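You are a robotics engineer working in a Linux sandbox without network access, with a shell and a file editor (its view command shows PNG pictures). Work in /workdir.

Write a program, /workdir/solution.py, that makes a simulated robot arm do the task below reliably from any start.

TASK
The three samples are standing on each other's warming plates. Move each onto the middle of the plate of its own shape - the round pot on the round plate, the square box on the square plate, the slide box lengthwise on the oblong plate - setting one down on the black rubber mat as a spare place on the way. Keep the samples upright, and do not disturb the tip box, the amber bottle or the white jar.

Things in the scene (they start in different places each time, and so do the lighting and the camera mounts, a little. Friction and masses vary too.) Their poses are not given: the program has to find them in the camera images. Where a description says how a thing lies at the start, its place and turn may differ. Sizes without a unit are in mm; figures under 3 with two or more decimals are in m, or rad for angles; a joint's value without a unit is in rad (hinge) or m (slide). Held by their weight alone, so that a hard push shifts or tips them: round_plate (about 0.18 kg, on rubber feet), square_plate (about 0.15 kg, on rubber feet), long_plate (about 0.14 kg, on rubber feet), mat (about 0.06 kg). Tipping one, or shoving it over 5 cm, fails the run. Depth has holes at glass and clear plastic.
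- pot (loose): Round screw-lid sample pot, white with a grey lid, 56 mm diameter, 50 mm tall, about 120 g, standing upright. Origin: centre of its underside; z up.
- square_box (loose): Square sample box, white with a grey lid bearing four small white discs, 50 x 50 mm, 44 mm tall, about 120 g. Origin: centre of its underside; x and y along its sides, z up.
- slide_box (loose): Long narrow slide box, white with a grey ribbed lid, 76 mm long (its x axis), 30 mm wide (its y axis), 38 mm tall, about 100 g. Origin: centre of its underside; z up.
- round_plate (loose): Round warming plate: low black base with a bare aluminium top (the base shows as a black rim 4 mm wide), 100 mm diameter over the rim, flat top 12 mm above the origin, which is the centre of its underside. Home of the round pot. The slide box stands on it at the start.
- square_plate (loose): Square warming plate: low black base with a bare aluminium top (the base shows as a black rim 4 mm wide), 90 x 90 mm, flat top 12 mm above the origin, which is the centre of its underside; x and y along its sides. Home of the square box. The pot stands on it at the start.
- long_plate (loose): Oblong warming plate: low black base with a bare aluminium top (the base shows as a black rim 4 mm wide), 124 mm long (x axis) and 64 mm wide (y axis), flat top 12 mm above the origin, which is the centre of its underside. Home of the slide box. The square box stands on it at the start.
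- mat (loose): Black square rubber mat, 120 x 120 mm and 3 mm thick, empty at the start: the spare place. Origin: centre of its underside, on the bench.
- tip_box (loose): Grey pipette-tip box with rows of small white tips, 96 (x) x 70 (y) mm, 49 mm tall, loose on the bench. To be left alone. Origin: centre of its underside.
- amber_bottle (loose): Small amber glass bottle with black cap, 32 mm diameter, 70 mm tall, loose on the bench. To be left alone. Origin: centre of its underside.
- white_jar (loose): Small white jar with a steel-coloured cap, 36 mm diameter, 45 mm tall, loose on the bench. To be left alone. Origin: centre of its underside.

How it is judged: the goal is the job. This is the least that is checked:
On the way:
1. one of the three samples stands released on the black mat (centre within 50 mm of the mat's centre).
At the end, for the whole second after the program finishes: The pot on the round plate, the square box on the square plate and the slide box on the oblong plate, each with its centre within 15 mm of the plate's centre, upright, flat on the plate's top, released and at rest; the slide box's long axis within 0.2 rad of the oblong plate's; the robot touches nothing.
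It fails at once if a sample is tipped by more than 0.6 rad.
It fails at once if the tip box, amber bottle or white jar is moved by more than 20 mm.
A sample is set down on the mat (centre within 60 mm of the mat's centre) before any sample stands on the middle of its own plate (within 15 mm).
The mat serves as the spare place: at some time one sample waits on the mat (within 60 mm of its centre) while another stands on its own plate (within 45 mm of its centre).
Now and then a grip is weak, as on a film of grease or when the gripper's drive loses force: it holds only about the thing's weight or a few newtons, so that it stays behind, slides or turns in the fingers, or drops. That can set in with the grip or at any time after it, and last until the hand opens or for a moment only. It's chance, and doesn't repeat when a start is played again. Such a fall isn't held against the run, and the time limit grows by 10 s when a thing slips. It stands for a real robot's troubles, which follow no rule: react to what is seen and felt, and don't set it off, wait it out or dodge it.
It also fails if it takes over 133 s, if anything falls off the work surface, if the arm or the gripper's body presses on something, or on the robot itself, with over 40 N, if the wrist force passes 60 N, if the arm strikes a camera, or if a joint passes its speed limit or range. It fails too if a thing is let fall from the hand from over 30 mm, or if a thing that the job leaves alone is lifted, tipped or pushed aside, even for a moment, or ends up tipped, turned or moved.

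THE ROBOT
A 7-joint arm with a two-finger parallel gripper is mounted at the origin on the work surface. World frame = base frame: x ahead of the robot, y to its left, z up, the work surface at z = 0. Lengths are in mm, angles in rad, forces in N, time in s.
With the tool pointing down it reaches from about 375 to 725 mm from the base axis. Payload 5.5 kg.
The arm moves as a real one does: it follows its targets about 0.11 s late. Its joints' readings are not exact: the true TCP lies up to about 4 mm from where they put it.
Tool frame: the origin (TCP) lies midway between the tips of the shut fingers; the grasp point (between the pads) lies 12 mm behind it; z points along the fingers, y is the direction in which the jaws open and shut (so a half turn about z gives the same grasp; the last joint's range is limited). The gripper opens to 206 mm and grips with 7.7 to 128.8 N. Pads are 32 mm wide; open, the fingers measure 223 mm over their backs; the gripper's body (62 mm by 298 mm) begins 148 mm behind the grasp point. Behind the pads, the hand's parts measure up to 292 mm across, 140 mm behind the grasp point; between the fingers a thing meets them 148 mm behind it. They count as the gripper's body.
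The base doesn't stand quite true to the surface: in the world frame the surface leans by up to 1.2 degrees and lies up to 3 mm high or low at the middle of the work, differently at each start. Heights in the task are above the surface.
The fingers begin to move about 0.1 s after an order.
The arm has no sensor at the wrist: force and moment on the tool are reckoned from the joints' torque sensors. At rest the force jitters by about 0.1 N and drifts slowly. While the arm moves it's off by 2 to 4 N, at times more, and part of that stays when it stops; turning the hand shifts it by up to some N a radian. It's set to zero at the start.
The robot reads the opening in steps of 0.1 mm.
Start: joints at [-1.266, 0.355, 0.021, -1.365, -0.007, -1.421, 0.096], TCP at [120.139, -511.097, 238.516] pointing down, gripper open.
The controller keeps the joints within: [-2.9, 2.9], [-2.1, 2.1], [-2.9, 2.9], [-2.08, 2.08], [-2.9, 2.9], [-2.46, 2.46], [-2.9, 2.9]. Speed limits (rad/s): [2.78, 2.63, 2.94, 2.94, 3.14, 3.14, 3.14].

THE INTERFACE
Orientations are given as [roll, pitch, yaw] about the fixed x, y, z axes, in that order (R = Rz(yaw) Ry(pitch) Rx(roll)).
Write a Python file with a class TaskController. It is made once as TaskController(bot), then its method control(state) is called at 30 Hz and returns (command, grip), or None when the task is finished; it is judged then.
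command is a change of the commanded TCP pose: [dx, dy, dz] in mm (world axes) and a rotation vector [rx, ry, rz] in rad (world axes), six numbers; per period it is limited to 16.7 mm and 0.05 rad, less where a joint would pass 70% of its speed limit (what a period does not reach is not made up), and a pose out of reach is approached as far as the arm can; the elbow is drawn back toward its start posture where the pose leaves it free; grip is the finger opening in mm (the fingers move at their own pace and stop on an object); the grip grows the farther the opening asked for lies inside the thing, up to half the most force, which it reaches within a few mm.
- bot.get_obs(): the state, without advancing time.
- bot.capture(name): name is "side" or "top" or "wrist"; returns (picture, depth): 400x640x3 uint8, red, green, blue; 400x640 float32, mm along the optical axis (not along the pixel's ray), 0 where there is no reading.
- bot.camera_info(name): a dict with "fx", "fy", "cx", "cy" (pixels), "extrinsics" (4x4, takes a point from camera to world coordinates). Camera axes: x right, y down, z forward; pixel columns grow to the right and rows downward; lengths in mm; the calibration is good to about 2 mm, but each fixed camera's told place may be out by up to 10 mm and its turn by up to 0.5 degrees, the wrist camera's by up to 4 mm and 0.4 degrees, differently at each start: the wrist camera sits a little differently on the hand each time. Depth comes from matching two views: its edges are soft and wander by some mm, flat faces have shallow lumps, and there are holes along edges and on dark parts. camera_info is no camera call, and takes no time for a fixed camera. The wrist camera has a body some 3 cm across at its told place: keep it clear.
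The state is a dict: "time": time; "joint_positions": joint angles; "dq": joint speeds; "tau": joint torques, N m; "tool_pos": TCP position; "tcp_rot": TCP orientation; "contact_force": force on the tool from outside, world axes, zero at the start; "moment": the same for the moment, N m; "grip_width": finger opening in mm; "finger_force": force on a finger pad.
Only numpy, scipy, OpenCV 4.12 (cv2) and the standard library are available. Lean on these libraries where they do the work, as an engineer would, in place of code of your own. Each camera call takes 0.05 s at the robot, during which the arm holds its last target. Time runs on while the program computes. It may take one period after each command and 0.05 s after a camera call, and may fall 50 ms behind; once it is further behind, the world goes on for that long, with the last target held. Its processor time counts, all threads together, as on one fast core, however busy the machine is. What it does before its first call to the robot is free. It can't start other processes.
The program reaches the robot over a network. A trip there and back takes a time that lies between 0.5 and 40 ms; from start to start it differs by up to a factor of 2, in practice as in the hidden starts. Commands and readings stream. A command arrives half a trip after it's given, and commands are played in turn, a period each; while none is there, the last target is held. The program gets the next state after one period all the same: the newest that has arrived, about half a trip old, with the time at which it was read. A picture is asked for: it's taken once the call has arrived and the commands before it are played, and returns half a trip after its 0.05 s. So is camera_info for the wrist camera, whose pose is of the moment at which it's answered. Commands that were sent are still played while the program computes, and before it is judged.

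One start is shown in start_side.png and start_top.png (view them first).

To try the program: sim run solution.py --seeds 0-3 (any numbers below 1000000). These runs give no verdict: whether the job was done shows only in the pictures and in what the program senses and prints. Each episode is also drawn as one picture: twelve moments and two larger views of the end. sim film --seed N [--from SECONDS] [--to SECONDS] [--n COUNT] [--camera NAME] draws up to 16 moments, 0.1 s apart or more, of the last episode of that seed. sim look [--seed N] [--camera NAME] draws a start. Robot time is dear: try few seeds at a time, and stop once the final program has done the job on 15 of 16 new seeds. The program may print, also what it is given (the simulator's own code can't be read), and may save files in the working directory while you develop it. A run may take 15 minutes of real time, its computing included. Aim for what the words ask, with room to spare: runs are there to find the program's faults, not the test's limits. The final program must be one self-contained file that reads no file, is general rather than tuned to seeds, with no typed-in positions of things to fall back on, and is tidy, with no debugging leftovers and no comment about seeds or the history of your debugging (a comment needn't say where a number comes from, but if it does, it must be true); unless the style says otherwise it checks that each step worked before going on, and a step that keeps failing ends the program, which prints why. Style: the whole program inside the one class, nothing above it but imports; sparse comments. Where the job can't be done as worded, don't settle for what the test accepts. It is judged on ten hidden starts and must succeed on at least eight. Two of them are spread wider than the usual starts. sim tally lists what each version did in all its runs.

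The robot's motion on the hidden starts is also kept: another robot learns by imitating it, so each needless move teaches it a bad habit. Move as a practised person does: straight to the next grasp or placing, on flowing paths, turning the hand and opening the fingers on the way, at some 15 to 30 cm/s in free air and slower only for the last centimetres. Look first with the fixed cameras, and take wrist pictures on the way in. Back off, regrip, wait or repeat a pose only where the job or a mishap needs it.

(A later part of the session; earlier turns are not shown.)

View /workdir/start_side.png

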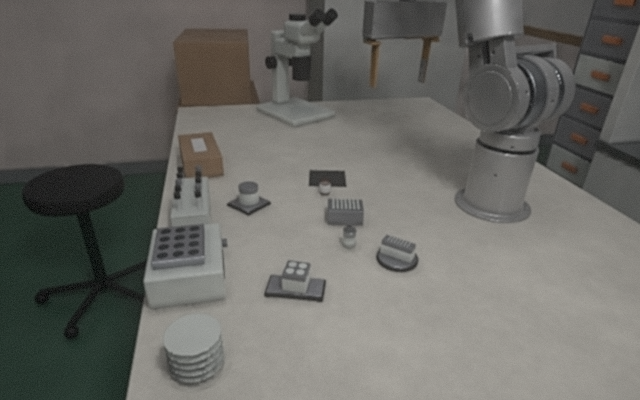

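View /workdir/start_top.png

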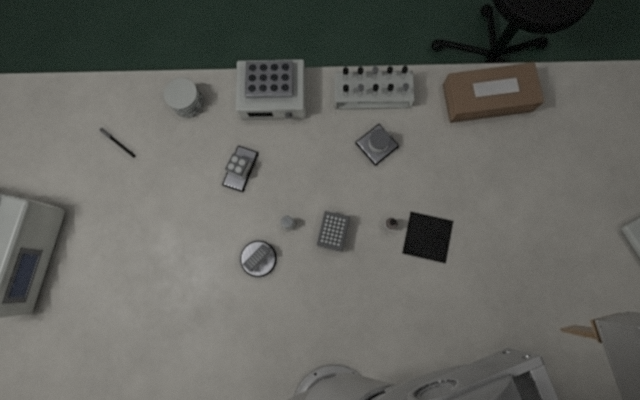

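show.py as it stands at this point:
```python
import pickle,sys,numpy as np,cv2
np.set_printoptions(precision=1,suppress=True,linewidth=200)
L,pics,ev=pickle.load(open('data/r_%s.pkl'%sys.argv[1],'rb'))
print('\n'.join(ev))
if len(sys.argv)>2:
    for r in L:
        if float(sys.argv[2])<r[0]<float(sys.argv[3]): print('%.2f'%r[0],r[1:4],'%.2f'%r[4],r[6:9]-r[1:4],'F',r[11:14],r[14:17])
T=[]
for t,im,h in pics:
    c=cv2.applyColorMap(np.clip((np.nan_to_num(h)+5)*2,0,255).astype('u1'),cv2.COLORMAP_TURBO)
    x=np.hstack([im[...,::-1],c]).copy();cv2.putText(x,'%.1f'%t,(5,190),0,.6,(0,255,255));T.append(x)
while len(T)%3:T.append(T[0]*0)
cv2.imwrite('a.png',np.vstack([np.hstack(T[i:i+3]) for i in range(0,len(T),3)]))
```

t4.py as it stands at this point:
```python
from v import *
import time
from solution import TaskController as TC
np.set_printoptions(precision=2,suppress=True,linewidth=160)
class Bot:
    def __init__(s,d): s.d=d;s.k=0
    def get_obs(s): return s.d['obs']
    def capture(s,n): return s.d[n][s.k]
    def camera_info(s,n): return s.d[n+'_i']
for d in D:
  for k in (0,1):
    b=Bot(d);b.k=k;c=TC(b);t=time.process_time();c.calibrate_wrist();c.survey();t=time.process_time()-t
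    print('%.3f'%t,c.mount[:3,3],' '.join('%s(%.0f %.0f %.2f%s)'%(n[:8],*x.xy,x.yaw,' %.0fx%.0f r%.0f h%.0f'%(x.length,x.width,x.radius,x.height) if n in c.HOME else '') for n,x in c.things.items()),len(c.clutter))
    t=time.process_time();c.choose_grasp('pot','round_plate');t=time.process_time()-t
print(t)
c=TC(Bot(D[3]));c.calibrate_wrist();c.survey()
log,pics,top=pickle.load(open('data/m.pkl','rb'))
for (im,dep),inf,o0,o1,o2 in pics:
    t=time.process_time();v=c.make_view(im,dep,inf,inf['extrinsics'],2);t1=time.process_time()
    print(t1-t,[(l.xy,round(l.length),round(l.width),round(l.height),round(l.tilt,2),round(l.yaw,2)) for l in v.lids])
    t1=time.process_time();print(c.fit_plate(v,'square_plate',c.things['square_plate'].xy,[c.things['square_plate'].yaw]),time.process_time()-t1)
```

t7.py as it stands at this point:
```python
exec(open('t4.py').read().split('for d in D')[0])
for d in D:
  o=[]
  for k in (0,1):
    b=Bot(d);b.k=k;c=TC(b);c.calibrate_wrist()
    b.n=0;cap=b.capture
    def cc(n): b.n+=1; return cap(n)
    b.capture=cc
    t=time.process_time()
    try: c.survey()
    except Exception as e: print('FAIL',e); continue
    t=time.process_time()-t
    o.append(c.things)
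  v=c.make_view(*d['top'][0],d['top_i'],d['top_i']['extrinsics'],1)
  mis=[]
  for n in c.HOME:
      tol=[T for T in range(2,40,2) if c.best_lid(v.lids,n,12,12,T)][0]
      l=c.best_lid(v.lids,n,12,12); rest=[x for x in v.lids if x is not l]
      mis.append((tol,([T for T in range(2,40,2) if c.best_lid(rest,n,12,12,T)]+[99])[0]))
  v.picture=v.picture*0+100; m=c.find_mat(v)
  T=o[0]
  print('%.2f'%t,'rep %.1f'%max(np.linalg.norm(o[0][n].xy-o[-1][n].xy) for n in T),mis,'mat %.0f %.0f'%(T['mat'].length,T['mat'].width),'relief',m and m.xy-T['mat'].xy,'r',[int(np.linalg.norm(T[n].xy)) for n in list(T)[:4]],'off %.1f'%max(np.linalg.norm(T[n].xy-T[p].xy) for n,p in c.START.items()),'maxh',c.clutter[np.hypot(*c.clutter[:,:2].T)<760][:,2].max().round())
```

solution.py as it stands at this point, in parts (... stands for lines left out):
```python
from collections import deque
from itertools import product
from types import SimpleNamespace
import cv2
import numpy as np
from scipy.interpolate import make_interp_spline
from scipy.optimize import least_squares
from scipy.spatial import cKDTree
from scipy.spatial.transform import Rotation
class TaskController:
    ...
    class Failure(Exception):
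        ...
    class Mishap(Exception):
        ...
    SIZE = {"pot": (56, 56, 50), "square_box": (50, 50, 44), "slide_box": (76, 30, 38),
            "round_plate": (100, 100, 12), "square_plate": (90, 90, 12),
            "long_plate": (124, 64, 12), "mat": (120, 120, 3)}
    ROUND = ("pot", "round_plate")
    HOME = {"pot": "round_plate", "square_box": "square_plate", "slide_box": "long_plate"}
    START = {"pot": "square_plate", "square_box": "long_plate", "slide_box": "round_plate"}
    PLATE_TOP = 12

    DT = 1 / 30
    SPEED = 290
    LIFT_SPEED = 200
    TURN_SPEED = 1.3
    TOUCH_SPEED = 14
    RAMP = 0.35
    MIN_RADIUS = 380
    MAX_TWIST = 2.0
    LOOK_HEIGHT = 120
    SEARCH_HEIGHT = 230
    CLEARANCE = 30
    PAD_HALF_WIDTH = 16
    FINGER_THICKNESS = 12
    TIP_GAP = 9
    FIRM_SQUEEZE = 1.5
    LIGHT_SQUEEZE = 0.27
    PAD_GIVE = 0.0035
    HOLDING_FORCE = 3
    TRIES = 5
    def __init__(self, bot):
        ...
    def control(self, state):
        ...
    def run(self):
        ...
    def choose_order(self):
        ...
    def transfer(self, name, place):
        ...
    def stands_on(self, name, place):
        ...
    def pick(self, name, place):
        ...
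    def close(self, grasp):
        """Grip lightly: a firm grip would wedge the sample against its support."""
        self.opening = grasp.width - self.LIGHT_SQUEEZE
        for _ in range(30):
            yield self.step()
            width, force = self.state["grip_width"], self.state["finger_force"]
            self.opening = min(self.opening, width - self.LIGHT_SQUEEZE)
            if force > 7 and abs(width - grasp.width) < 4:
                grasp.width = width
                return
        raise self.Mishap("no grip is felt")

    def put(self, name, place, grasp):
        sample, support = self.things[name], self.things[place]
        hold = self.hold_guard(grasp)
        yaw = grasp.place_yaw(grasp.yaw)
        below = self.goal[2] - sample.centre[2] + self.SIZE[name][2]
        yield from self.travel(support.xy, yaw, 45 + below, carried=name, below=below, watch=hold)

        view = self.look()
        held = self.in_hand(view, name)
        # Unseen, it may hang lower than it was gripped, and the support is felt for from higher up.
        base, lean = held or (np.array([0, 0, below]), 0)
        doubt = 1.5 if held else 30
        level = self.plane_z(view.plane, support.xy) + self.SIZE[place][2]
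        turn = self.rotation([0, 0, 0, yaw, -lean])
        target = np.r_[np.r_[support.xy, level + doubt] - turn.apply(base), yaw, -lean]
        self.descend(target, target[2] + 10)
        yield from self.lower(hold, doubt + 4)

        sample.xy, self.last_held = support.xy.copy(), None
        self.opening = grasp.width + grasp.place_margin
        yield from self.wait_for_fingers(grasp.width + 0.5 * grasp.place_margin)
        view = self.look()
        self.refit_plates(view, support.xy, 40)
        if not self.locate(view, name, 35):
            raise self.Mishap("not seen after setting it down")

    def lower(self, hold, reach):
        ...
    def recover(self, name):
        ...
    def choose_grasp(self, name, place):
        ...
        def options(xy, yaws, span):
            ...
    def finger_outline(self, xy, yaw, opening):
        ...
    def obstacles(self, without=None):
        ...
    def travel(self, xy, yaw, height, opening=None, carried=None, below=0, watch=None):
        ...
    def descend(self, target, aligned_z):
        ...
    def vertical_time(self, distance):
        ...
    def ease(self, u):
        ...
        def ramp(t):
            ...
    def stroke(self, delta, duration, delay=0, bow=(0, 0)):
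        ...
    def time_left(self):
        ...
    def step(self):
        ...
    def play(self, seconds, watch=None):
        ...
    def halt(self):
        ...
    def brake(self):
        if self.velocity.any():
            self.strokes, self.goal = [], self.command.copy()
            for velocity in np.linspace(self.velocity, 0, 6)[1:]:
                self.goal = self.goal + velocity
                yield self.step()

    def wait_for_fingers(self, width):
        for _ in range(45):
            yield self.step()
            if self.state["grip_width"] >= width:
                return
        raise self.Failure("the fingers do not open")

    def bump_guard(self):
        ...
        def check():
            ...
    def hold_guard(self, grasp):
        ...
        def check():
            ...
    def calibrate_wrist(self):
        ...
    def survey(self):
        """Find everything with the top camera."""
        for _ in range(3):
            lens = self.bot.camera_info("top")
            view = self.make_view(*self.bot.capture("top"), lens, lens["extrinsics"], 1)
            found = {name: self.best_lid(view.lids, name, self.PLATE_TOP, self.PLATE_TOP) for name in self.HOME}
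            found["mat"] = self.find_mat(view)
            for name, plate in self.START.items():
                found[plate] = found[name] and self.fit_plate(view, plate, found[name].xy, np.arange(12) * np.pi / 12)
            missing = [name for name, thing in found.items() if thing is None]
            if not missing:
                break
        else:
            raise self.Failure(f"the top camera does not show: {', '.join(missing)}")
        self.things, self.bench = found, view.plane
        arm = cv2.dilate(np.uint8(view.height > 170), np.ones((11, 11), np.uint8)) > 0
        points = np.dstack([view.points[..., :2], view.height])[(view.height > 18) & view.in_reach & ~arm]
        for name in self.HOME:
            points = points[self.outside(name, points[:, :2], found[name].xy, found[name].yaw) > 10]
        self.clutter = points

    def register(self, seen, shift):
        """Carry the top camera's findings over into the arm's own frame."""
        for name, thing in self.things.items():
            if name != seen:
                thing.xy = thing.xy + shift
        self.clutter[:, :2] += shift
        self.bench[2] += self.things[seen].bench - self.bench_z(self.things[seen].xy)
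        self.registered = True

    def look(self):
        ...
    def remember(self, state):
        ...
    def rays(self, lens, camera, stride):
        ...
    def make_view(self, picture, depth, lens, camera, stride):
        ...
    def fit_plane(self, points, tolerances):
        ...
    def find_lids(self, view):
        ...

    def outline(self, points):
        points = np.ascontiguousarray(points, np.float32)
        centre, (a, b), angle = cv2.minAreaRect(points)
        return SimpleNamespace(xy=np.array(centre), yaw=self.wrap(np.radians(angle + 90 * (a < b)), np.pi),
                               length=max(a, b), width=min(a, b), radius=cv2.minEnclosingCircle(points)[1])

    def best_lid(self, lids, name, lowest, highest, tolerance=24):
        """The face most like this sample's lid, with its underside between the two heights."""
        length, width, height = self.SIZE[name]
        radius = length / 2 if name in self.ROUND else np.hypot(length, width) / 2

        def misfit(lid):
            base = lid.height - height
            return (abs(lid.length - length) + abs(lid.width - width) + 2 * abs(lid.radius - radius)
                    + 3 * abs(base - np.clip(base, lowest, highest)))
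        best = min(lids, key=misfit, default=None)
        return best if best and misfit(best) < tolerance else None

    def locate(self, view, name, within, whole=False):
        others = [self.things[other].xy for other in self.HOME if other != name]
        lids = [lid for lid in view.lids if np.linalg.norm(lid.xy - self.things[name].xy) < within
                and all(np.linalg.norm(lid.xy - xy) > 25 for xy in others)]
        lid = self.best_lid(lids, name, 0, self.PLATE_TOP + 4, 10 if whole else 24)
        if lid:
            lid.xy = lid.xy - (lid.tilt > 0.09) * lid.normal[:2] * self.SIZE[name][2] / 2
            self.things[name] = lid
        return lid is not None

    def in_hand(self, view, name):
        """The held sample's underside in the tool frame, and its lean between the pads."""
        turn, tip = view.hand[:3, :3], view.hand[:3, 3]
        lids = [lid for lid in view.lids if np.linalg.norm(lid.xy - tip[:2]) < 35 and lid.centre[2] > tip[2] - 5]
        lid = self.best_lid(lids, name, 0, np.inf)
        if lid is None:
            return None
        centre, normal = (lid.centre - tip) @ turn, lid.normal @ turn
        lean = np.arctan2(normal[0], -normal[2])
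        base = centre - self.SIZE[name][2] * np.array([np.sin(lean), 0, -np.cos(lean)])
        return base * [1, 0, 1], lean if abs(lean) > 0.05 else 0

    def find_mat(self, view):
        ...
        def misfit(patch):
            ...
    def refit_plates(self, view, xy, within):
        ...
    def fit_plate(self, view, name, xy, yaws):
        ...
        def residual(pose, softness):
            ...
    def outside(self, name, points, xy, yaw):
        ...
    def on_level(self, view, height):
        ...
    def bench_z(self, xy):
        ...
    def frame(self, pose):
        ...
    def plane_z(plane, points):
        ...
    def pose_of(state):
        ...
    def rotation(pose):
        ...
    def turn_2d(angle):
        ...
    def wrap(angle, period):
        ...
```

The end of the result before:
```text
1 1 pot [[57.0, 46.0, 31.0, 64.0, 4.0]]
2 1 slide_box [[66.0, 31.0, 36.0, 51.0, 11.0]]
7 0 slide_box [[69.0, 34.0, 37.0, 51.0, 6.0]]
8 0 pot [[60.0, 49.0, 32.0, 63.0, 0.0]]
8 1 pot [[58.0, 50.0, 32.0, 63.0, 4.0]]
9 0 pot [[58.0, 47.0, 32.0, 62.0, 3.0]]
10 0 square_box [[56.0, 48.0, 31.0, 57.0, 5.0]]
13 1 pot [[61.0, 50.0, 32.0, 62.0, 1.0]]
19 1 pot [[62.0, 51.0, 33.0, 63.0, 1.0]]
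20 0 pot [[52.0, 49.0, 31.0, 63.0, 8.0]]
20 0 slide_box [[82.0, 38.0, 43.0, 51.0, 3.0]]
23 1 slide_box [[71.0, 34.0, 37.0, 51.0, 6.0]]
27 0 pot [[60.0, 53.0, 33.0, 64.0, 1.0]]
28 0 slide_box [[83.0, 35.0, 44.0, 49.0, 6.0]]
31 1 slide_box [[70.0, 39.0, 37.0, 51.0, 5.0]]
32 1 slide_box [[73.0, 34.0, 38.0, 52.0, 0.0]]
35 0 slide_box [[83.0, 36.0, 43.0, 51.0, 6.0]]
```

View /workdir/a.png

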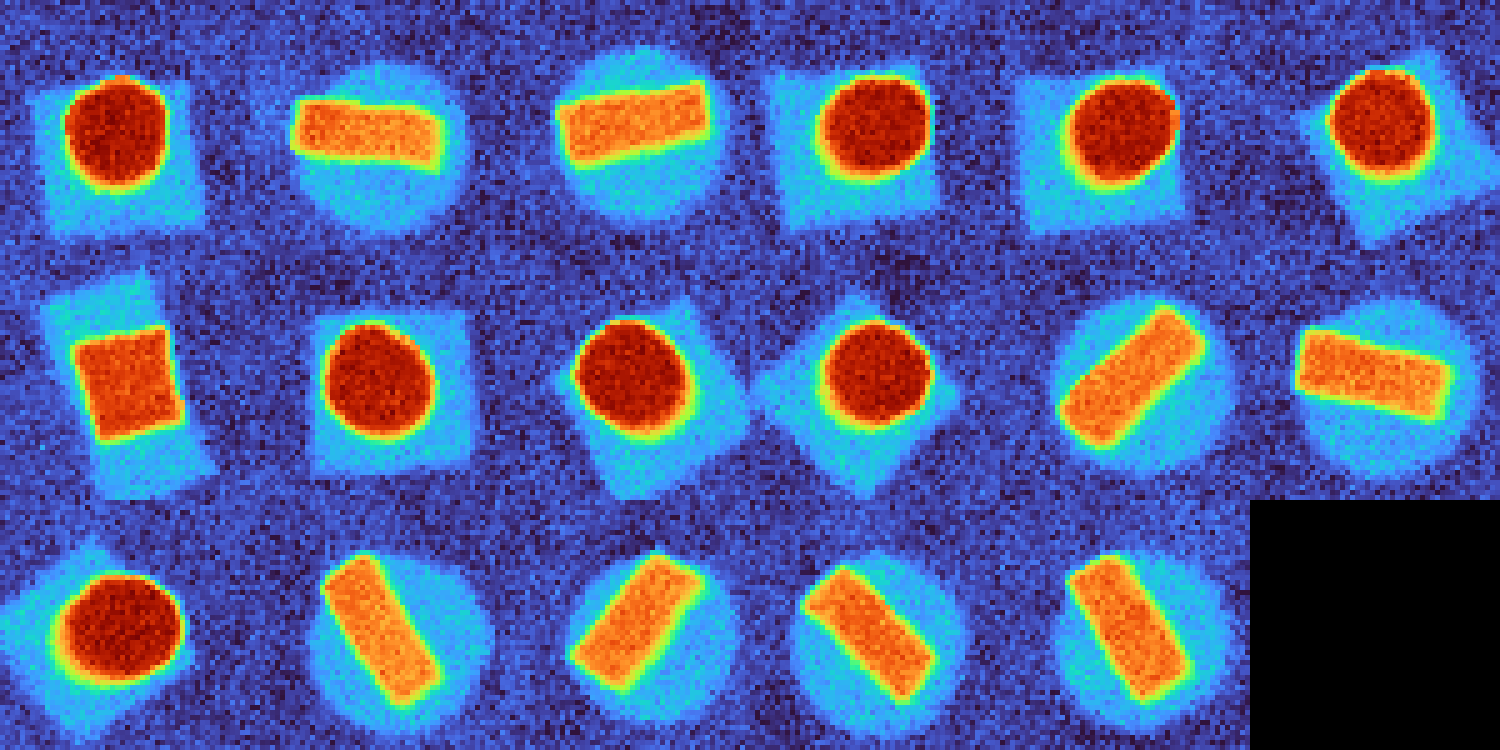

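```bash
cd /workdir; python3 - <<'E'
exec(open('ed.py').read())
block("        for _ in range(3):\n            lens","            missing =",'''        lens = self.bot.camera_info("top")
        for _ in range(3):
            pictures, depths = zip(*(self.bot.capture("top") for _ in range(3)))
            view = self.make_view(pictures[-1], np.median(depths, axis=0), lens, lens["extrinsics"], 1)
            found = {"mat": self.find_mat(view)}
            for name, plate in self.START.items():
                found[name], found[plate] = self.find_pair(view, name, plate)
''')
rep("    def register(",'''    def find_pair(self, view, name, plate_name):
        """A sample's lid with the plate it starts on beneath it."""
        for lid in self.matching_lids(view.lids, name, self.PLATE_TOP, self.PLATE_TOP, 36):
            plate = self.fit_plate(view, plate_name, lid.xy, np.arange(12) * np.pi / 12)
            if plate:
                return lid, plate
        return None, None

    def register(''')
rep('''def best_lid(self, lids, name, lowest, highest, tolerance=24):
        """The face most like this sample's lid, with its underside between the two heights."""''','''def matching_lids(self, lids, name, lowest, highest, tolerance):
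        """Faces like this sample's lid, best first, with its underside between the two heights."""''')
rep('''        best = min(lids, key=misfit, default=None)
        return best if best and misfit(best) < tolerance else None
''','''        return sorted((lid for lid in lids if misfit(lid) < tolerance), key=misfit)
''')
block("        lid = self.best_lid(lids, name, 0, self.PLATE_TOP + 4","    def in_hand",'''        for lid in self.matching_lids(lids, name, 0, self.PLATE_TOP + 4, 10 if whole else 24):
            lid.xy = lid.centre[:2] - (lid.tilt > 0.09) * lid.normal[:2] * self.SIZE[name][2] / 2
            self.things[name] = lid
            return True
        return False

''')
rep('''        lid = self.best_lid(lids, name, 0, np.inf)
        if lid is None:
            return None
        centre, normal = (lid.centre - tip) @ turn, lid.normal @ turn
''','''        lids = self.matching_lids(lids, name, 0, np.inf, 30)
        if not lids:
            return None
        centre, normal = (lids[0].centre - tip) @ turn, lids[0].normal @ turn
''')
save()
E
cat > t7.py <<'E'
exec(open('t4.py').read().split('for d in D')[0])
for d in D:
  o=[]
  for k in (0,1):
    b=Bot(d);b.k=k;c=TC(b);c.calibrate_wrist()
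    t=time.process_time()
    try: c.survey()
    except Exception as e: print('FAIL',e); continue
    t=time.process_time()-t
    o.append(c.things)
  v=c.make_view(*d['top'][0],d['top_i'],d['top_i']['extrinsics'],1)
  fits=[sum(c.fit_plate(v,p,l.xy,np.arange(12)*np.pi/12) is not None for l in v.lids) for p in c.START.values()]
  T=o[0]
  print('%.2f'%t,'rep %.1f'%max(np.linalg.norm(o[0][n].xy-o[-1][n].xy) for n in T),fits,[round(T[n].height) for n in c.HOME],'mat %.0f %.0f'%(T['mat'].length,T['mat'].width),'r',[int(np.linalg.norm(T[n].xy)) for n in list(c.HOME)+['mat']],'off %.1f'%max(np.linalg.norm(T[n].xy-T[p].xy) for n,p in c.START.items()),'maxh',c.clutter[np.hypot(*c.clutter[:,:2].T)<760][:,2].max().round())
E
OMP_NUM_THREADS=1 python3 t7.py
```

```text
0.07 rep 2.0 [3, 2, 1] [62, 57, 50] mat 120 120 r [468, 634, 519, 542] off 3.5 maxh 76.0
0.07 rep 2.0 [1, 1, 1] [63, 57, 50] mat 120 120 r [614, 472, 469, 573] off 3.9 maxh 73.0
0.07 rep 4.5 [2, 1, 3] [63, 55, 50] mat 121 120 r [490, 658, 672, 624] off 5.0 maxh 77.0
0.08 rep 1.9 [2, 1, 2] [62, 56, 50] mat 121 120 r [554, 535, 640, 547] off 5.5 maxh 73.0
0.08 rep 2.1 [1, 1, 1] [62, 57, 50] mat 120 120 r [499, 481, 460, 605] off 6.1 maxh 75.0
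0.08 rep 2.4 [1, 1, 2] [63, 56, 51] mat 122 121 r [567, 625, 538, 436] off 3.7 maxh 73.0
0.08 rep 2.0 [2, 1, 1] [62, 57, 51] mat 121 121 r [632, 530, 681, 656] off 3.5 maxh 75.0
0.08 rep 2.6 [1, 1, 2] [63, 56, 51] mat 121 120 r [431, 611, 551, 692] off 3.3 maxh 73.0
0.09 rep 2.9 [1, 2, 3] [63, 57, 51] mat 122 122 r [628, 549, 500, 548] off 2.4 maxh 74.0
0.08 rep 3.6 [1, 1, 1] [62, 56, 49] mat 120 120 r [670, 474, 457, 634] off 5.4 maxh 72.0
0.08 rep 2.1 [1, 1, 1] [61, 57, 50] mat 122 122 r [683, 484, 622, 623] off 4.2 maxh 73.0
0.08 rep 3.1 [2, 1, 1] [62, 56, 50] mat 120 120 r [636, 600, 557, 642] off 4.4 maxh 78.0
0.08 rep 1.9 [1, 1, 1] [61, 58, 50] mat 122 121 r [431, 602, 683, 554] off 4.7 maxh 75.0
0.08 rep 3.5 [2, 1, 1] [62, 57, 50] mat 120 120 r [521, 491, 669, 698] off 4.7 maxh 72.0
0.08 rep 2.2 [2, 1, 2] [61, 56, 51] mat 122 120 r [718, 503, 618, 530] off 5.0 maxh 76.0
0.08 rep 3.0 [2, 2, 2] [62, 57, 50] mat 120 120 r [678, 661, 646, 529] off 3.2 maxh 74.0
0.07 rep 4.2 [1, 1, 1] [63, 57, 50] mat 120 120 r [537, 683, 701, 515] off 3.6 maxh 73.0
0.08 rep 1.9 [1, 1, 2] [63, 56, 52] mat 120 120 r [543, 637, 457, 697] off 4.8 maxh 71.0
0.08 rep 3.0 [2, 2, 3] [63, 57, 50] mat 121 120 r [649, 661, 611, 425] off 5.8 maxh 72.0
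0.08 rep 2.6 [1, 1, 2] [62, 55, 51] mat 120 120 r [661, 506, 475, 623] off 4.1 maxh 73.0
0.08 rep 5.3 [1, 1, 2] [63, 58, 51] mat 122 120 r [649, 648, 471, 597] off 3.5 maxh 74.0
0.08 rep 4.1 [2, 1, 2] [63, 57, 49] mat 123 121 r [553, 436, 544, 625] off 2.5 maxh 73.0
0.09 rep 1.3 [4, 1, 2] [63, 56, 51] mat 126 119 r [502, 703, 617, 515] off 4.1 maxh 73.0
0.08 rep 4.1 [1, 2, 2] [63, 56, 50] mat 121 120 r [658, 475, 544, 657] off 5.5 maxh 77.0
0.08 rep 4.9 [1, 1, 2] [63, 57, 50] mat 120 120 r [667, 565, 519, 450] off 1.7 maxh 72.0
0.08 rep 1.2 [1, 1, 1] [62, 57, 50] mat 120 120 r [417, 477, 611, 525] off 3.6 maxh 73.0
0.08 rep 3.9 [2, 2, 3] [62, 57, 50] mat 123 121 r [627, 427, 468, 589] off 4.8 maxh 75.0
0.08 rep 2.0 [1, 1, 2] [64, 56, 51] mat 121 120 r [698, 455, 549, 556] off 4.9 maxh 73.0
0.09 rep 2.1 [4, 2, 4] [62, 56, 49] mat 123 121 r [432, 673, 561, 619] off 3.9 maxh 73.0
0.08 rep 4.7 [2, 1, 2] [63, 57, 50] mat 121 121 r [459, 604, 667, 609] off 5.4 maxh 76.0
0.08 rep 1.6 [1, 1, 3] [62, 56, 51] mat 121 120 r [511, 537, 422, 494] off 3.5 maxh 74.0
0.08 rep 6.1 [2, 2, 2] [62, 57, 50] mat 122 119 r [536, 556, 670, 617] off 3.3 maxh 72.0
0.08 rep 2.9 [1, 1, 1] [62, 57, 51] mat 120 119 r [445, 542, 467, 622] off 2.0 maxh 73.0
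0.08 rep 2.3 [1, 1, 2] [63, 57, 51] mat 120 119 r [727, 506, 457, 532] off 3.0 maxh 73.0
0.08 rep 1.5 [3, 3, 3] [62, 57, 50] mat 120 120 r [461, 555, 577, 546] off 2.0 maxh 74.0
0.08 rep 1.6 [1, 1, 2] [62, 56, 51] mat 120 120 r [509, 595, 602, 652] off 5.5 maxh 71.0
0.08 rep 5.2 [2, 1, 1] [62, 56, 50] mat 120 120 r [702, 544, 462, 543] off 5.3 maxh 72.0
0.07 rep 2.8 [1, 1, 1] [62, 56, 50] mat 120 120 r [537, 535, 502, 655] off 2.5 maxh 72.0
0.08 rep 3.1 [2, 1, 1] [63, 57, 49] mat 120 120 r [544, 523, 436, 500] off 5.9 maxh 74.0
```

```bash
cd /workdir; cat > j.py <<'E'
import pickle,glob,numpy as np
np.set_printoptions(precision=2,suppress=True,linewidth=200)
lim=np.array([2.78, 2.63, 2.94, 2.94, 3.14, 3.14, 3.14])
for f in glob.glob('data/r_*.pkl'):
    L=pickle.load(open(f,'rb'))[0]
    if len(L)<100: continue
    q=L[:,17:24];v=abs((q[2:]-q[:-2])/(L[2:,0]-L[:-2,0])[:,None])/lim
    i=v.max(1).argmax();r=np.hypot(L[:,6],L[:,7])
    print(f[7:-4],v.max(0),'at r %.0f z %.0f'%(r[i],L[i,8]),'r %.0f-%.0f'%(r.min(),r.max()),'q',abs(q).max(0),'enderr',L[-1,6:11]-L[-1,1:6])
E
python3 j.py
```

```text
452_26 [0.2  0.24 0.1  0.36 0.08 0.21 0.5 ] at r 509 z 120 r 447-712 q [1.27 0.85 0.41 1.94 0.27 1.42 1.28] enderr [ 1.24  0.93  0.92  0.   -0.  ]
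614_-102 [0.21 0.2  0.14 0.3  0.07 0.21 0.32] at r 564 z 123 r 427-627 q [1.27 0.74 0.36 1.97 0.18 1.42 1.57] enderr [ 0.55  1.15  0.95  0.   -0.  ]
468_6 [0.2  0.22 0.09 0.34 0.05 0.22 0.27] at r 503 z 110 r 450-661 q [1.27 0.78 0.28 1.9  0.11 1.42 1.1 ] enderr [ 1.3   0.98  0.98  0.   -0.  ]
546_146 [0.21 0.16 0.14 0.25 0.08 0.16 0.33] at r 514 z 73 r 432-610 q [1.27 0.69 0.23 1.92 0.13 1.42 1.28] enderr [ 1.32  0.54  1.06  0.   -0.  ]
587_110 [0.21 0.2  0.12 0.29 0.06 0.19 0.21] at r 542 z 66 r 380-663 q [1.27 0.78 0.36 2.02 0.09 1.42 0.92] enderr [ 0.69  1.01  1.05 -0.   -0.  ]
508_-176 [0.22 0.22 0.09 0.27 0.05 0.16 0.44] at r 594 z 71 r 409-638 q [1.27 0.77 0.41 1.85 0.22 1.42 1.34] enderr [ 1.23  1.22  1.21 -0.   -0.  ]
629_-190 [0.21 0.13 0.08 0.24 0.05 0.15 0.27] at r 466 z 109 r 464-684 q [1.27 0.82 0.34 1.77 0.23 1.42 1.39] enderr [ 0.91  0.84  0.23  0.   -0.  ]
503_-375 [0.21 0.16 0.09 0.27 0.05 0.17 0.22] at r 645 z 74 r 380-700 q [1.27 0.86 0.36 2.   0.11 1.42 0.63] enderr [ 1.23  0.5   0.62 -0.   -0.  ]
452_356 [0.21 0.15 0.1  0.2  0.06 0.14 0.32] at r 591 z 78 r 478-708 q [1.27 0.86 0.42 1.63 0.28 1.43 0.72] enderr [ 1.58 -0.17  1.43  0.   -0.  ]
562_-239 [0.2  0.18 0.12 0.31 0.07 0.22 0.47] at r 566 z 122 r 385-704 q [1.27 0.85 0.37 1.91 0.18 1.42 1.95] enderr [ 1.18  1.78  0.76  0.   -0.  ]
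664_189 [0.22 0.24 0.16 0.33 0.1  0.2  0.43] at r 604 z 124 r 421-692 q [1.27 0.85 0.3  1.99 0.16 1.42 1.69] enderr [ 1.43  0.72  1.19 -0.   -0.  ]
438_-6 [0.2  0.25 0.09 0.32 0.04 0.21 0.28] at r 473 z 114 r 434-632 q [1.27 0.73 0.37 1.97 0.15 1.42 1.18] enderr [ 0.85  1.97  0.79  0.   -0.  ]
551_-85 [0.22 0.22 0.13 0.33 0.08 0.16 0.37] at r 576 z 80 r 431-657 q [1.27 0.78 0.34 1.96 0.2  1.42 1.06] enderr [ 0.96  0.97  0.39 -0.   -0.  ]
467_-71 [0.2  0.13 0.1  0.24 0.06 0.16 0.28] at r 476 z 124 r 467-663 q [1.27 0.78 0.36 1.87 0.16 1.42 1.21] enderr [ 1.51  0.97  2.38  0.   -0.  ]
510_6 [0.2  0.26 0.17 0.32 0.1  0.21 0.33] at r 556 z 121 r 476-681 q [1.27 0.8  0.3  1.78 0.16 1.42 0.44] enderr [ 1.36  0.19  0.62  0.   -0.  ]
521_-366 [0.2  0.16 0.13 0.3  0.08 0.16 0.28] at r 630 z 71 r 386-678 q [1.27 0.82 0.38 1.95 0.24 1.42 0.62] enderr [ 1.27  0.89  1.13  0.   -0.  ]
402_-365 [0.24 0.12 0.1  0.19 0.05 0.14 0.3 ] at r 405 z 89 r 404-641 q [1.27 0.72 0.33 1.94 0.19 1.42 1.45] enderr [ 0.74  0.53  1.01 -0.   -0.  ]
678_-161 [0.24 0.28 0.14 0.37 0.09 0.23 0.51] at r 546 z 88 r 491-701 q [1.27 0.87 0.22 1.72 0.16 1.42 0.78] enderr [ 1.22 -0.02  0.41 -0.   -0.  ]
560_238 [0.21 0.2  0.05 0.27 0.03 0.16 0.48] at r 531 z 67 r 431-613 q [1.27 0.71 0.19 1.92 0.11 1.42 1.42] enderr [ 1.5   0.07  0.38 -0.   -0.  ]
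555_-403 [0.19 0.13 0.08 0.21 0.04 0.15 0.21] at r 546 z 73 r 425-687 q [1.27 0.83 0.32 1.83 0.13 1.42 0.58] enderr [ 1.52  0.5   1.05 -0.   -0.  ]
587_-73 [0.2  0.22 0.06 0.33 0.04 0.2  0.43] at r 507 z 119 r 416-713 q [1.27 0.89 0.28 2.   0.17 1.45 1.69] enderr [-0.3   2.45  0.63  0.   -0.  ]
426_-258 [0.24 0.17 0.14 0.26 0.08 0.2  0.46] at r 571 z 129 r 409-693 q [1.27 0.83 0.46 1.97 0.28 1.42 1.33] enderr [ 1.03  0.31  0.39 -0.   -0.  ]
475_56 [0.22 0.18 0.09 0.3  0.04 0.22 0.27] at r 486 z 101 r 425-605 q [1.27 0.68 0.3  1.96 0.13 1.42 1.25] enderr [ 0.39  1.21  0.77 -0.   -0.  ]
```

```bash
cd /workdir; python3 - <<'E'
exec(open('ed.py').read())
rep("MIN_RADIUS = 380","MIN_RADIUS = 395\n    MAX_RADIUS = 790")
rep("""        for lid in self.matching_lids(view.lids, name, self.PLATE_TOP, self.PLATE_TOP, 36):""",
"""        lids = [lid for lid in view.lids if np.linalg.norm(lid.xy) < self.MAX_RADIUS]
        for lid in self.matching_lids(lids, name, self.PLATE_TOP, self.PLATE_TOP, 36):""")
rep("    def wait_for_fingers(",'''    def resync(self):
        """At rest, write off any commanded motion that the controller could not carry out."""
        error = self.pose_of(self.state) - self.command
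        if np.linalg.norm(error[:3]) > 7 or abs(error[3]) > 0.04:
            self.command, self.goal = self.command + error, self.goal + error

    def wait_for_fingers(''')
rep("""                grasp.width = width
""","""                grasp.width = width
                self.resync()
""")
rep("""grasp.place_margin)
        view = self.look()""","""grasp.place_margin)
        self.resync()
        view = self.look()""")
save()
E
inj(){ (cat solution.py dbg_tail.py inj_tail.py; echo "PLAN=$1") > inj.py; sim run inj.py --seeds $2 | grep -v drawn; }
inj "{1:(0.6,.3),4:(1.2,.3)}" 20,24,25,26,27,28
```

```text
seed 20: ran (12.32 s, 0.1 s of it while the program computed)
  peaks (forces smoothed over 0.04 s; joint_speed as a share of its limit): {'wrist_N': 5.0, 'joint_speed': 0.37}
  printed:
    5.3 s, pot: slipped out of the fingers
    Stopped: the pot is nowhere to be seen standing upright
    key 421_-345
    4.26 END inject pot 4.86
    5.26 inhand None END
seed 24: ran (26.48 s, 0.11 s of it while the program computed)
  peaks (forces smoothed over 0.04 s; joint_speed as a share of its limit): {'wrist_N': 4.51, 'joint_speed': 0.61}
  printed:
    4.0 s, pot: slipped out of the fingers
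    8.9 s, pot: not seen where it was expected
    12.3 s, pot: not seen where it was expected
    15.7 s, pot: not seen where it was expected
    20.9 s, pot: no grip is felt
    Stopped: the pot is nowhere to be seen standing upright
    key 554_89
    2.92 END inject pot 3.52
seed 25: ran (26.47 s, 0.08 s of it while the program computed)
  peaks (forces smoothed over 0.04 s; joint_speed as a share of its limit): {'wrist_N': 4.05, 'joint_speed': 0.26}
  printed:
    5.3 s, square_box: slipped out of the fingers
    12.3 s, square_box: no grip is felt
    16.2 s, square_box: no grip is felt
    20.2 s, square_box: no grip is felt
    23.9 s, square_box: no grip is felt
    Stopped: could not put the square_box on the mat: no grip is felt
    key 566_117
    4.20 END inject square_box 4.8
seed 26: ran (40.69 s, 0.07 s of it while the program computed)
  peaks (forces smoothed over 0.04 s; joint_speed as a share of its limit): {'wrist_N': 25.08, 'joint_speed': 0.58}
  printed:
    5.2 s, slide_box: slipped out of the fingers
    25.5 s, square_box: slipped out of the fingers
    Done: each sample stands on its own plate.
    key 440_72
    4.16 END inject slide_box 4.76
    11.35 END slide_box mat [-1.52 -0.68] yaw -0.11 h 0.05 tilt 0.0 dz 0.54 F 13.74 grip 9.63
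    20.83 END pot round_plate [-0.64  0.11] yaw -0.53 h 0.5 tilt 0.0 dz 0.82 F 34.2 grip 16.34
    23.82 END inject square_box 25.02
    32.34 END square_box square_plate [-0.93 -1.45] yaw 0.0 h 0.64 tilt 0.0 dz 1.0 F 23.38 grip 12.43
    38.33 END slide_box long_plate [-1.87  0.39] yaw -0.01 h 0.5 tilt 0.0 dz 0.96 F 24.8 grip 12.04
seed 27: ran (34.71 s, 0.06 s of it while the program computed)
  peaks (forces smoothed over 0.04 s; joint_speed as a share of its limit): {'wrist_N': 30.24, 'joint_speed': 0.39}
  printed:
    6.1 s, slide_box: slipped out of the fingers
    21.3 s, square_box: slipped out of the fingers
    Done: each sample stands on its own plate.
    key 696_-150
    5.07 END inject slide_box 5.67
    12.16 END slide_box mat [-0.78  1.48] yaw -0.51 h 0.04 tilt 0.0 dz 0.58 F 27.16 grip 13.84
    17.09 END pot round_plate [-1.58 -3.43] yaw 0.66 h 0.38 tilt 0.0 dz 0.73 F 36.45 grip 18.33
    19.66 END inject square_box 20.86
    26.89 END square_box square_plate [-0.44 -1.85] yaw -0.02 h 0.56 tilt 0.0 dz 0.78 F 29.89 grip 17.1
    32.35 END slide_box long_plate [-2.85 -3.13] yaw -0.0 h 0.54 tilt 0.0 dz 1.27 F 27.68 grip 13.32
seed 28: ran (11.57 s, 0.05 s of it while the program computed)
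  peaks (forces smoothed over 0.04 s; joint_speed as a share of its limit): {'wrist_N': 3.93, 'joint_speed': 0.26}
  printed:
    4.9 s, slide_box: slipped out of the fingers
    Stopped: the slide_box is nowhere to be seen standing upright
    key 576_396
    3.86 END inject slide_box 4.46
6 run
```

```bash
cd /workdir; for k in 421_-345 554_89 566_117 576_396; do echo == $k; python3 show.py $k | cut -c1-260 | grep -v "False\|^0.00"| head -24; cp a.png a_$k.png; done; python3 - <<'E'
import cv2,numpy as np
cv2.imwrite('a.png',np.vstack([cv2.imread('a_%s.png'%k)[:400] for k in '421_-345 554_89 566_117 576_396'.split()]))
E
sim tally | tail -4
```

View /workdir/a.png

```text
== 421_-345
2.76 locate pot True [ 560.57 -282.03] d [2.04 6.84] dims [56.68 54.98 29.55 62.4   0.01  0.5   5.91]
2.76 plate square_plate [ 560.61 -279.53] d [-0.92  2.39] 0.09
4.26 END inject pot 4.86
4.26 put pot mat -1.08 -1.08 55.85 84
5.26 inhand None END
7.02   lids [[772.7, -341.9, 29.1, 18.9, 15.6, 69.8, 0.0]]
7.02   lids [[772.7, -341.9, 29.1, 18.9, 15.6, 69.8, 0.0]]
7.02   lids [[772.7, -341.9, 29.1, 18.9, 15.6, 69.8, 0.0]]
8.07   lids [[776.4, -351.1, 36.8, 28.8, 22.2, 69.4, 0.1], [829.5, -116.4, 227.0, 43.7, 114.6, 52.0, 0.0]]
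8.07   lids [[776.4, -351.1, 36.8, 28.8, 22.2, 69.4, 0.1], [829.5, -116.4, 227.0, 43.7, 114.6, 52.0, 0.0]]
8.07   lids [[776.4, -351.1, 36.8, 28.8, 22.2, 69.4, 0.1], [829.5, -116.4, 227.0, 43.7, 114.6, 52.0, 0.0]]
9.34   lids []
9.34   lids []
9.34   lids []
10.97   lids [[824.2, -156.5, 147.9, 31.9, 75.0, 52.4, 0.0]]
10.97   lids [[824.2, -156.5, 147.9, 31.9, 75.0, 52.4, 0.0]]
10.97   lids [[824.2, -156.5, 147.9, 31.9, 75.0, 52.4, 0.0]]
== 554_89
1.62 locate pot True [ 365.71 -383.6 ] d [  3.41 -11.86] dims [55.49 55.12 29.15 62.5   0.01  0.2  -9.95]
1.62 plate square_plate [ 365.71 -382.18] d [2.37 0.29] 2.65
2.92 END inject pot 3.52
2.92 put pot mat -1.34 -1.34 55.96 84
5.55   lids []
5.55   lids []
5.55   lids []
6.60   lids []
6.60   lids []
6.60   lids []
7.86   lids [[597.0, -99.1, 53.6, 36.6, 30.3, 50.9, 0.1], [275.1, -154.3, 54.2, 35.3, 28.7, 53.5, 0.3]]
7.86   lids [[597.0, -99.1, 53.6, 36.6, 30.3, 50.9, 0.1], [275.1, -154.3, 54.2, 35.3, 28.7, 53.5, 0.3]]
7.86 locate pot True [ 269.87 -149.35] d [-95.84 234.25] dims [54.23 35.35 28.65 53.5   0.29  0.88 -6.76]
8.57 locate pot True [ 267.02 -149.6 ] d [-2.86 -0.25] dims [52.31 37.15 28.16 53.86  0.01  0.94 -8.36]
8.90   lids [[267.7, -152.5, 51.0, 38.0, 28.6, 54.0, 0.0]]
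10.18   lids [[596.6, -96.7, 61.7, 35.1, 33.5, 50.4, 0.0], [273.1, -149.1, 41.0, 35.4, 23.7, 54.1, 0.1]]
10.18   lids [[596.6, -96.7, 61.7, 35.1, 33.5, 50.4, 0.0], [273.1, -149.1, 41.0, 35.4, 23.7, 54.1, 0.1]]
10.18   lids [[596.6, -96.7, 61.7, 35.1, 33.5, 50.4, 0.0], [273.1, -149.1, 41.0, 35.4, 23.7, 54.1, 0.1]]
11.24   lids [[599.2, -86.9, 79.8, 35.2, 41.3, 50.4, 0.0], [269.6, -151.5, 53.4, 36.6, 27.7, 54.1, 0.1]]
11.24   lids [[599.2, -86.9, 79.8, 35.2, 41.3, 50.4, 0.0], [269.6, -151.5, 53.4, 36.6, 27.7, 54.1, 0.1]]
11.24 locate pot True [ 267.71 -149.66] d [ 0.7  -0.07] dims [53.39 36.61 27.71 54.1   0.1   0.89 -7.08]
11.96 locate pot True [ 267.15 -151.09] d [-0.56 -1.43] dims [52.19 37.77 28.34 54.14  0.04  0.96 -8.86]
12.28   lids [[267.9, -152.3, 52.7, 36.1, 29.3, 54.0, 0.0]]
13.57   lids [[596.3, -96.1, 62.0, 34.8, 33.8, 50.4, 0.0], [273.1, -149.9, 43.2, 36.5, 24.6, 53.8, 0.1]]
== 566_117
2.98 locate square_box True [455.15 -86.17] d [6.56 1.3 ] dims [51.86 50.73 34.14 56.62  0.01 -1.07  0.84]
2.98 plate long_plate [455.72 -84.06] d [-2.09  0.31] 0.58
4.20 END inject square_box 4.8
4.20 put square_box mat -1.07 -1.07 50.08 78
7.10   lids [[402.9, -278.7, 44.3, 20.0, 22.8, 45.0, 0.0], [660.4, -40.7, 77.1, 33.4, 40.5, 50.4, 0.0], [480.1, 47.3, 36.2, 34.5, 21.5, 50.8, 0.0]]
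7.10 locate slide_box True [660.45 -40.67] d [-0.26 -1.78] dims [77.12 33.39 40.45 50.39  0.   -1.48 -1.64]
7.10   lids [[402.9, -278.7, 44.3, 20.0, 22.8, 45.0, 0.0], [660.4, -40.7, 77.1, 33.4, 40.5, 50.4, 0.0], [480.1, 47.3, 36.2, 34.5, 21.5, 50.8, 0.0]]
8.17   lids [[833.3, -55.3, 94.7, 52.2, 51.9, 52.5, 0.0], [421.8, -286.4, 108.8, 53.2, 55.2, 45.6, 0.0], [659.2, -40.5, 77.9, 33.5, 41.7, 50.6, 0.0], [786.9, 121.3, 103.3, 34.1, 52.6, 74.5, 0.0], [481.2, 54.6, 59.9, 39.0, 31.0, 51.0, 0.0]]
8.17 locate slide_box True [659.21 -40.51] d [-1.24  0.17] dims [77.92 33.51 41.73 50.58  0.01 -1.46 -3.88]
8.17   lids [[833.3, -55.3, 94.7, 52.2, 51.9, 52.5, 0.0], [421.8, -286.4, 108.8, 53.2, 55.2, 45.6, 0.0], [659.2, -40.5, 77.9, 33.5, 41.7, 50.6, 0.0], [786.9, 121.3, 103.3, 34.1, 52.6, 74.5, 0.0], [481.2, 54.6, 59.9, 39.0, 31.0, 51.0, 0.0]]
9.29   lids [[661.1, -38.6, 78.1, 33.9, 41.2, 50.5, 0.0], [492.6, 58.8, 51.6, 48.0, 32.2, 51.4, 0.0]]
9.29 locate slide_box True [661.15 -38.57] d [1.94 1.94] dims [78.1  33.92 41.2  50.49  0.01 -1.47 -1.31]
9.29 locate square_box True [492.63  58.8 ] d [ 37.48 144.97] dims [51.56 48.03 32.17 51.4   0.05 -0.35  0.52]
9.29 plate long_plate [456.89 -82.7 ] d [1.17 1.37] 0.58
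10.06 locate square_box True [491.75  56.89] d [-0.88 -1.92] dims [51.41 45.92 32.21 51.42  0.05 -0.39 -0.58]
10.38 locate square_box True [491.7   56.31] d [-0.06 -0.57] dims [51.02 43.83 32.33 51.45  0.06 -0.37 -0.56]
13.45 locate pot True [547.86 259.25] d [ 3.29 -0.12] dims [57.9  55.31 30.96 62.41  0.    1.23 -1.73]
13.45   lids [[490.6, 56.8, 52.2, 45.8, 33.2, 51.4, 0.1], [547.9, 259.2, 57.9, 55.3, 31.0, 62.4, 0.0], [429.5, 106.4, 34.4, 31.8, 18.1, 44.9, 0.0]]
13.45 locate square_box True [490.57  56.77] d [-1.13  0.46] dims [52.24 45.77 33.21 51.38  0.06 -0.39 -0.57]
13.45 plate long_plate [455.97 -83.08] d [-0.92 -0.38] 0.57
13.97 locate square_box True [491.02  58.05] d [0.45 1.27] dims [52.08 43.82 33.1  51.48  0.06 -0.36 -0.62]
14.33 locate square_box True [491.62  57.58] d [ 0.6  -0.46] dims [51.57 43.72 32.47 51.48  0.05 -0.38 -0.62]
17.39 locate pot True [547.34 257.93] d [-0.52 -1.32] dims [55.55 55.4  30.33 62.41  0.   -0.42 -2.05]
17.39   lids [[490.7, 57.4, 51.9, 44.6, 33.3, 51.5, 0.1], [547.3, 257.9, 55.6, 55.4, 30.3, 62.4, 0.0], [430.3, 106.0, 32.2, 32.0, 18.2, 44.8, 0.0]]
== 576_396
2.53 locate slide_box True [ 442.86 -188.43] d [ 2.39 -8.98] dims [77.29 31.49 40.89 50.52  0.   -0.99 -1.37]
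2.53 plate round_plate [ 441.29 -185.6 ] d [-1.73  0.64] 0.0
3.86 END inject slide_box 4.46
3.86 put slide_box mat -0.99 -0.99 30.07 58
6.46 locate pot True [ 659.41 -165.01] d [-1.06 -2.01] dims [57.83 57.18 30.85 62.49  0.    1.1   0.16]
6.46   lids [[659.4, -165.0, 57.8, 57.2, 30.8, 62.5, 0.0], [526.3, -185.9, 78.0, 40.4, 41.3, 29.9, 0.0]]
6.46   lids [[659.4, -165.0, 57.8, 57.2, 30.8, 62.5, 0.0], [526.3, -185.9, 78.0, 40.4, 41.3, 29.9, 0.0]]
7.51 locate pot True [ 659.91 -166.42] d [ 0.49 -1.4 ] dims [57.49 54.11 29.78 62.49  0.01  0.59 -0.05]
7.51   lids [[827.4, -123.5, 96.5, 39.7, 49.2, 52.4, 0.0], [659.9, -166.4, 57.5, 54.1, 29.8, 62.5, 0.0], [527.0, -186.2, 77.7, 40.8, 42.1, 29.8, 0.0], [425.6, -41.1, 36.0, 34.5, 24.2, 56.6, 0.0]]
7.51   lids [[827.4, -123.5, 96.5, 39.7, 49.2, 52.4, 0.0], [659.9, -166.4, 57.5, 54.1, 29.8, 62.5, 0.0], [527.0, -186.2, 77.7, 40.8, 42.1, 29.8, 0.0], [425.6, -41.1, 36.0, 34.5, 24.2, 56.6, 0.0]]
8.62   lids [[655.6, -158.2, 58.0, 43.0, 30.8, 62.4, 0.0], [527.5, -185.5, 77.5, 41.8, 41.6, 29.7, 0.0], [427.7, -29.8, 52.3, 49.6, 34.6, 56.8, 0.0], [599.2, 166.6, 87.6, 73.7, 51.4, 46.4, 0.0]]
8.62 locate square_box True [427.69 -29.8 ] d [2.14 0.87] dims [52.27 49.59 34.55 56.78  0.01 -1.06 -1.01]
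8.62   lids [[655.6, -158.2, 58.0, 43.0, 30.8, 62.4, 0.0], [527.5, -185.5, 77.5, 41.8, 41.6, 29.7, 0.0], [427.7, -29.8, 52.3, 49.6, 34.6, 56.8, 0.0], [599.2, 166.6, 87.6, 73.7, 51.4, 46.4, 0.0]]
10.22 locate pot True [ 659.81 -166.08] d [-0.1   0.34] dims [54.9  54.82 29.47 62.51  0.    0.56 -0.14]
10.22   lids [[830.7, -119.9, 226.0, 47.2, 114.1, 52.4, 0.0], [659.8, -166.1, 54.9, 54.8, 29.5, 62.5, 0.0], [526.4, -186.3, 78.2, 41.1, 42.4, 29.8, 0.0], [803.8, 81.6, 41.7, 34.5, 25.6, 75.0, 0.0]]
10.22   lids [[830.7, -119.9, 226.0, 47.2, 114.1, 52.4, 0.0], [659.8, -166.1, 54.9, 54.8, 29.5, 62.5, 0.0], [526.4, -186.3, 78.2, 41.1, 42.4, 29.8, 0.0], [803.8, 81.6, 41.7, 34.5, 25.6, 75.0, 0.0]]
version 8, inj.py: 4 runs, on seeds 20-23; peak wrist force 26 N, highest fall 65 mm, largest shift of a thing to be left alone 0 mm
version 9, probe.py: 31 runs, on seeds 20,100-129; peak wrist force 0 N, highest fall 0 mm, largest shift of a thing to be left alone 0 mm
version 10, inj.py: 6 runs, on seeds 20,24-28; peak wrist force 30 N, highest fall 72 mm, largest shift of a thing to be left alone 1 mm
The program as it stands hasn't run.
```

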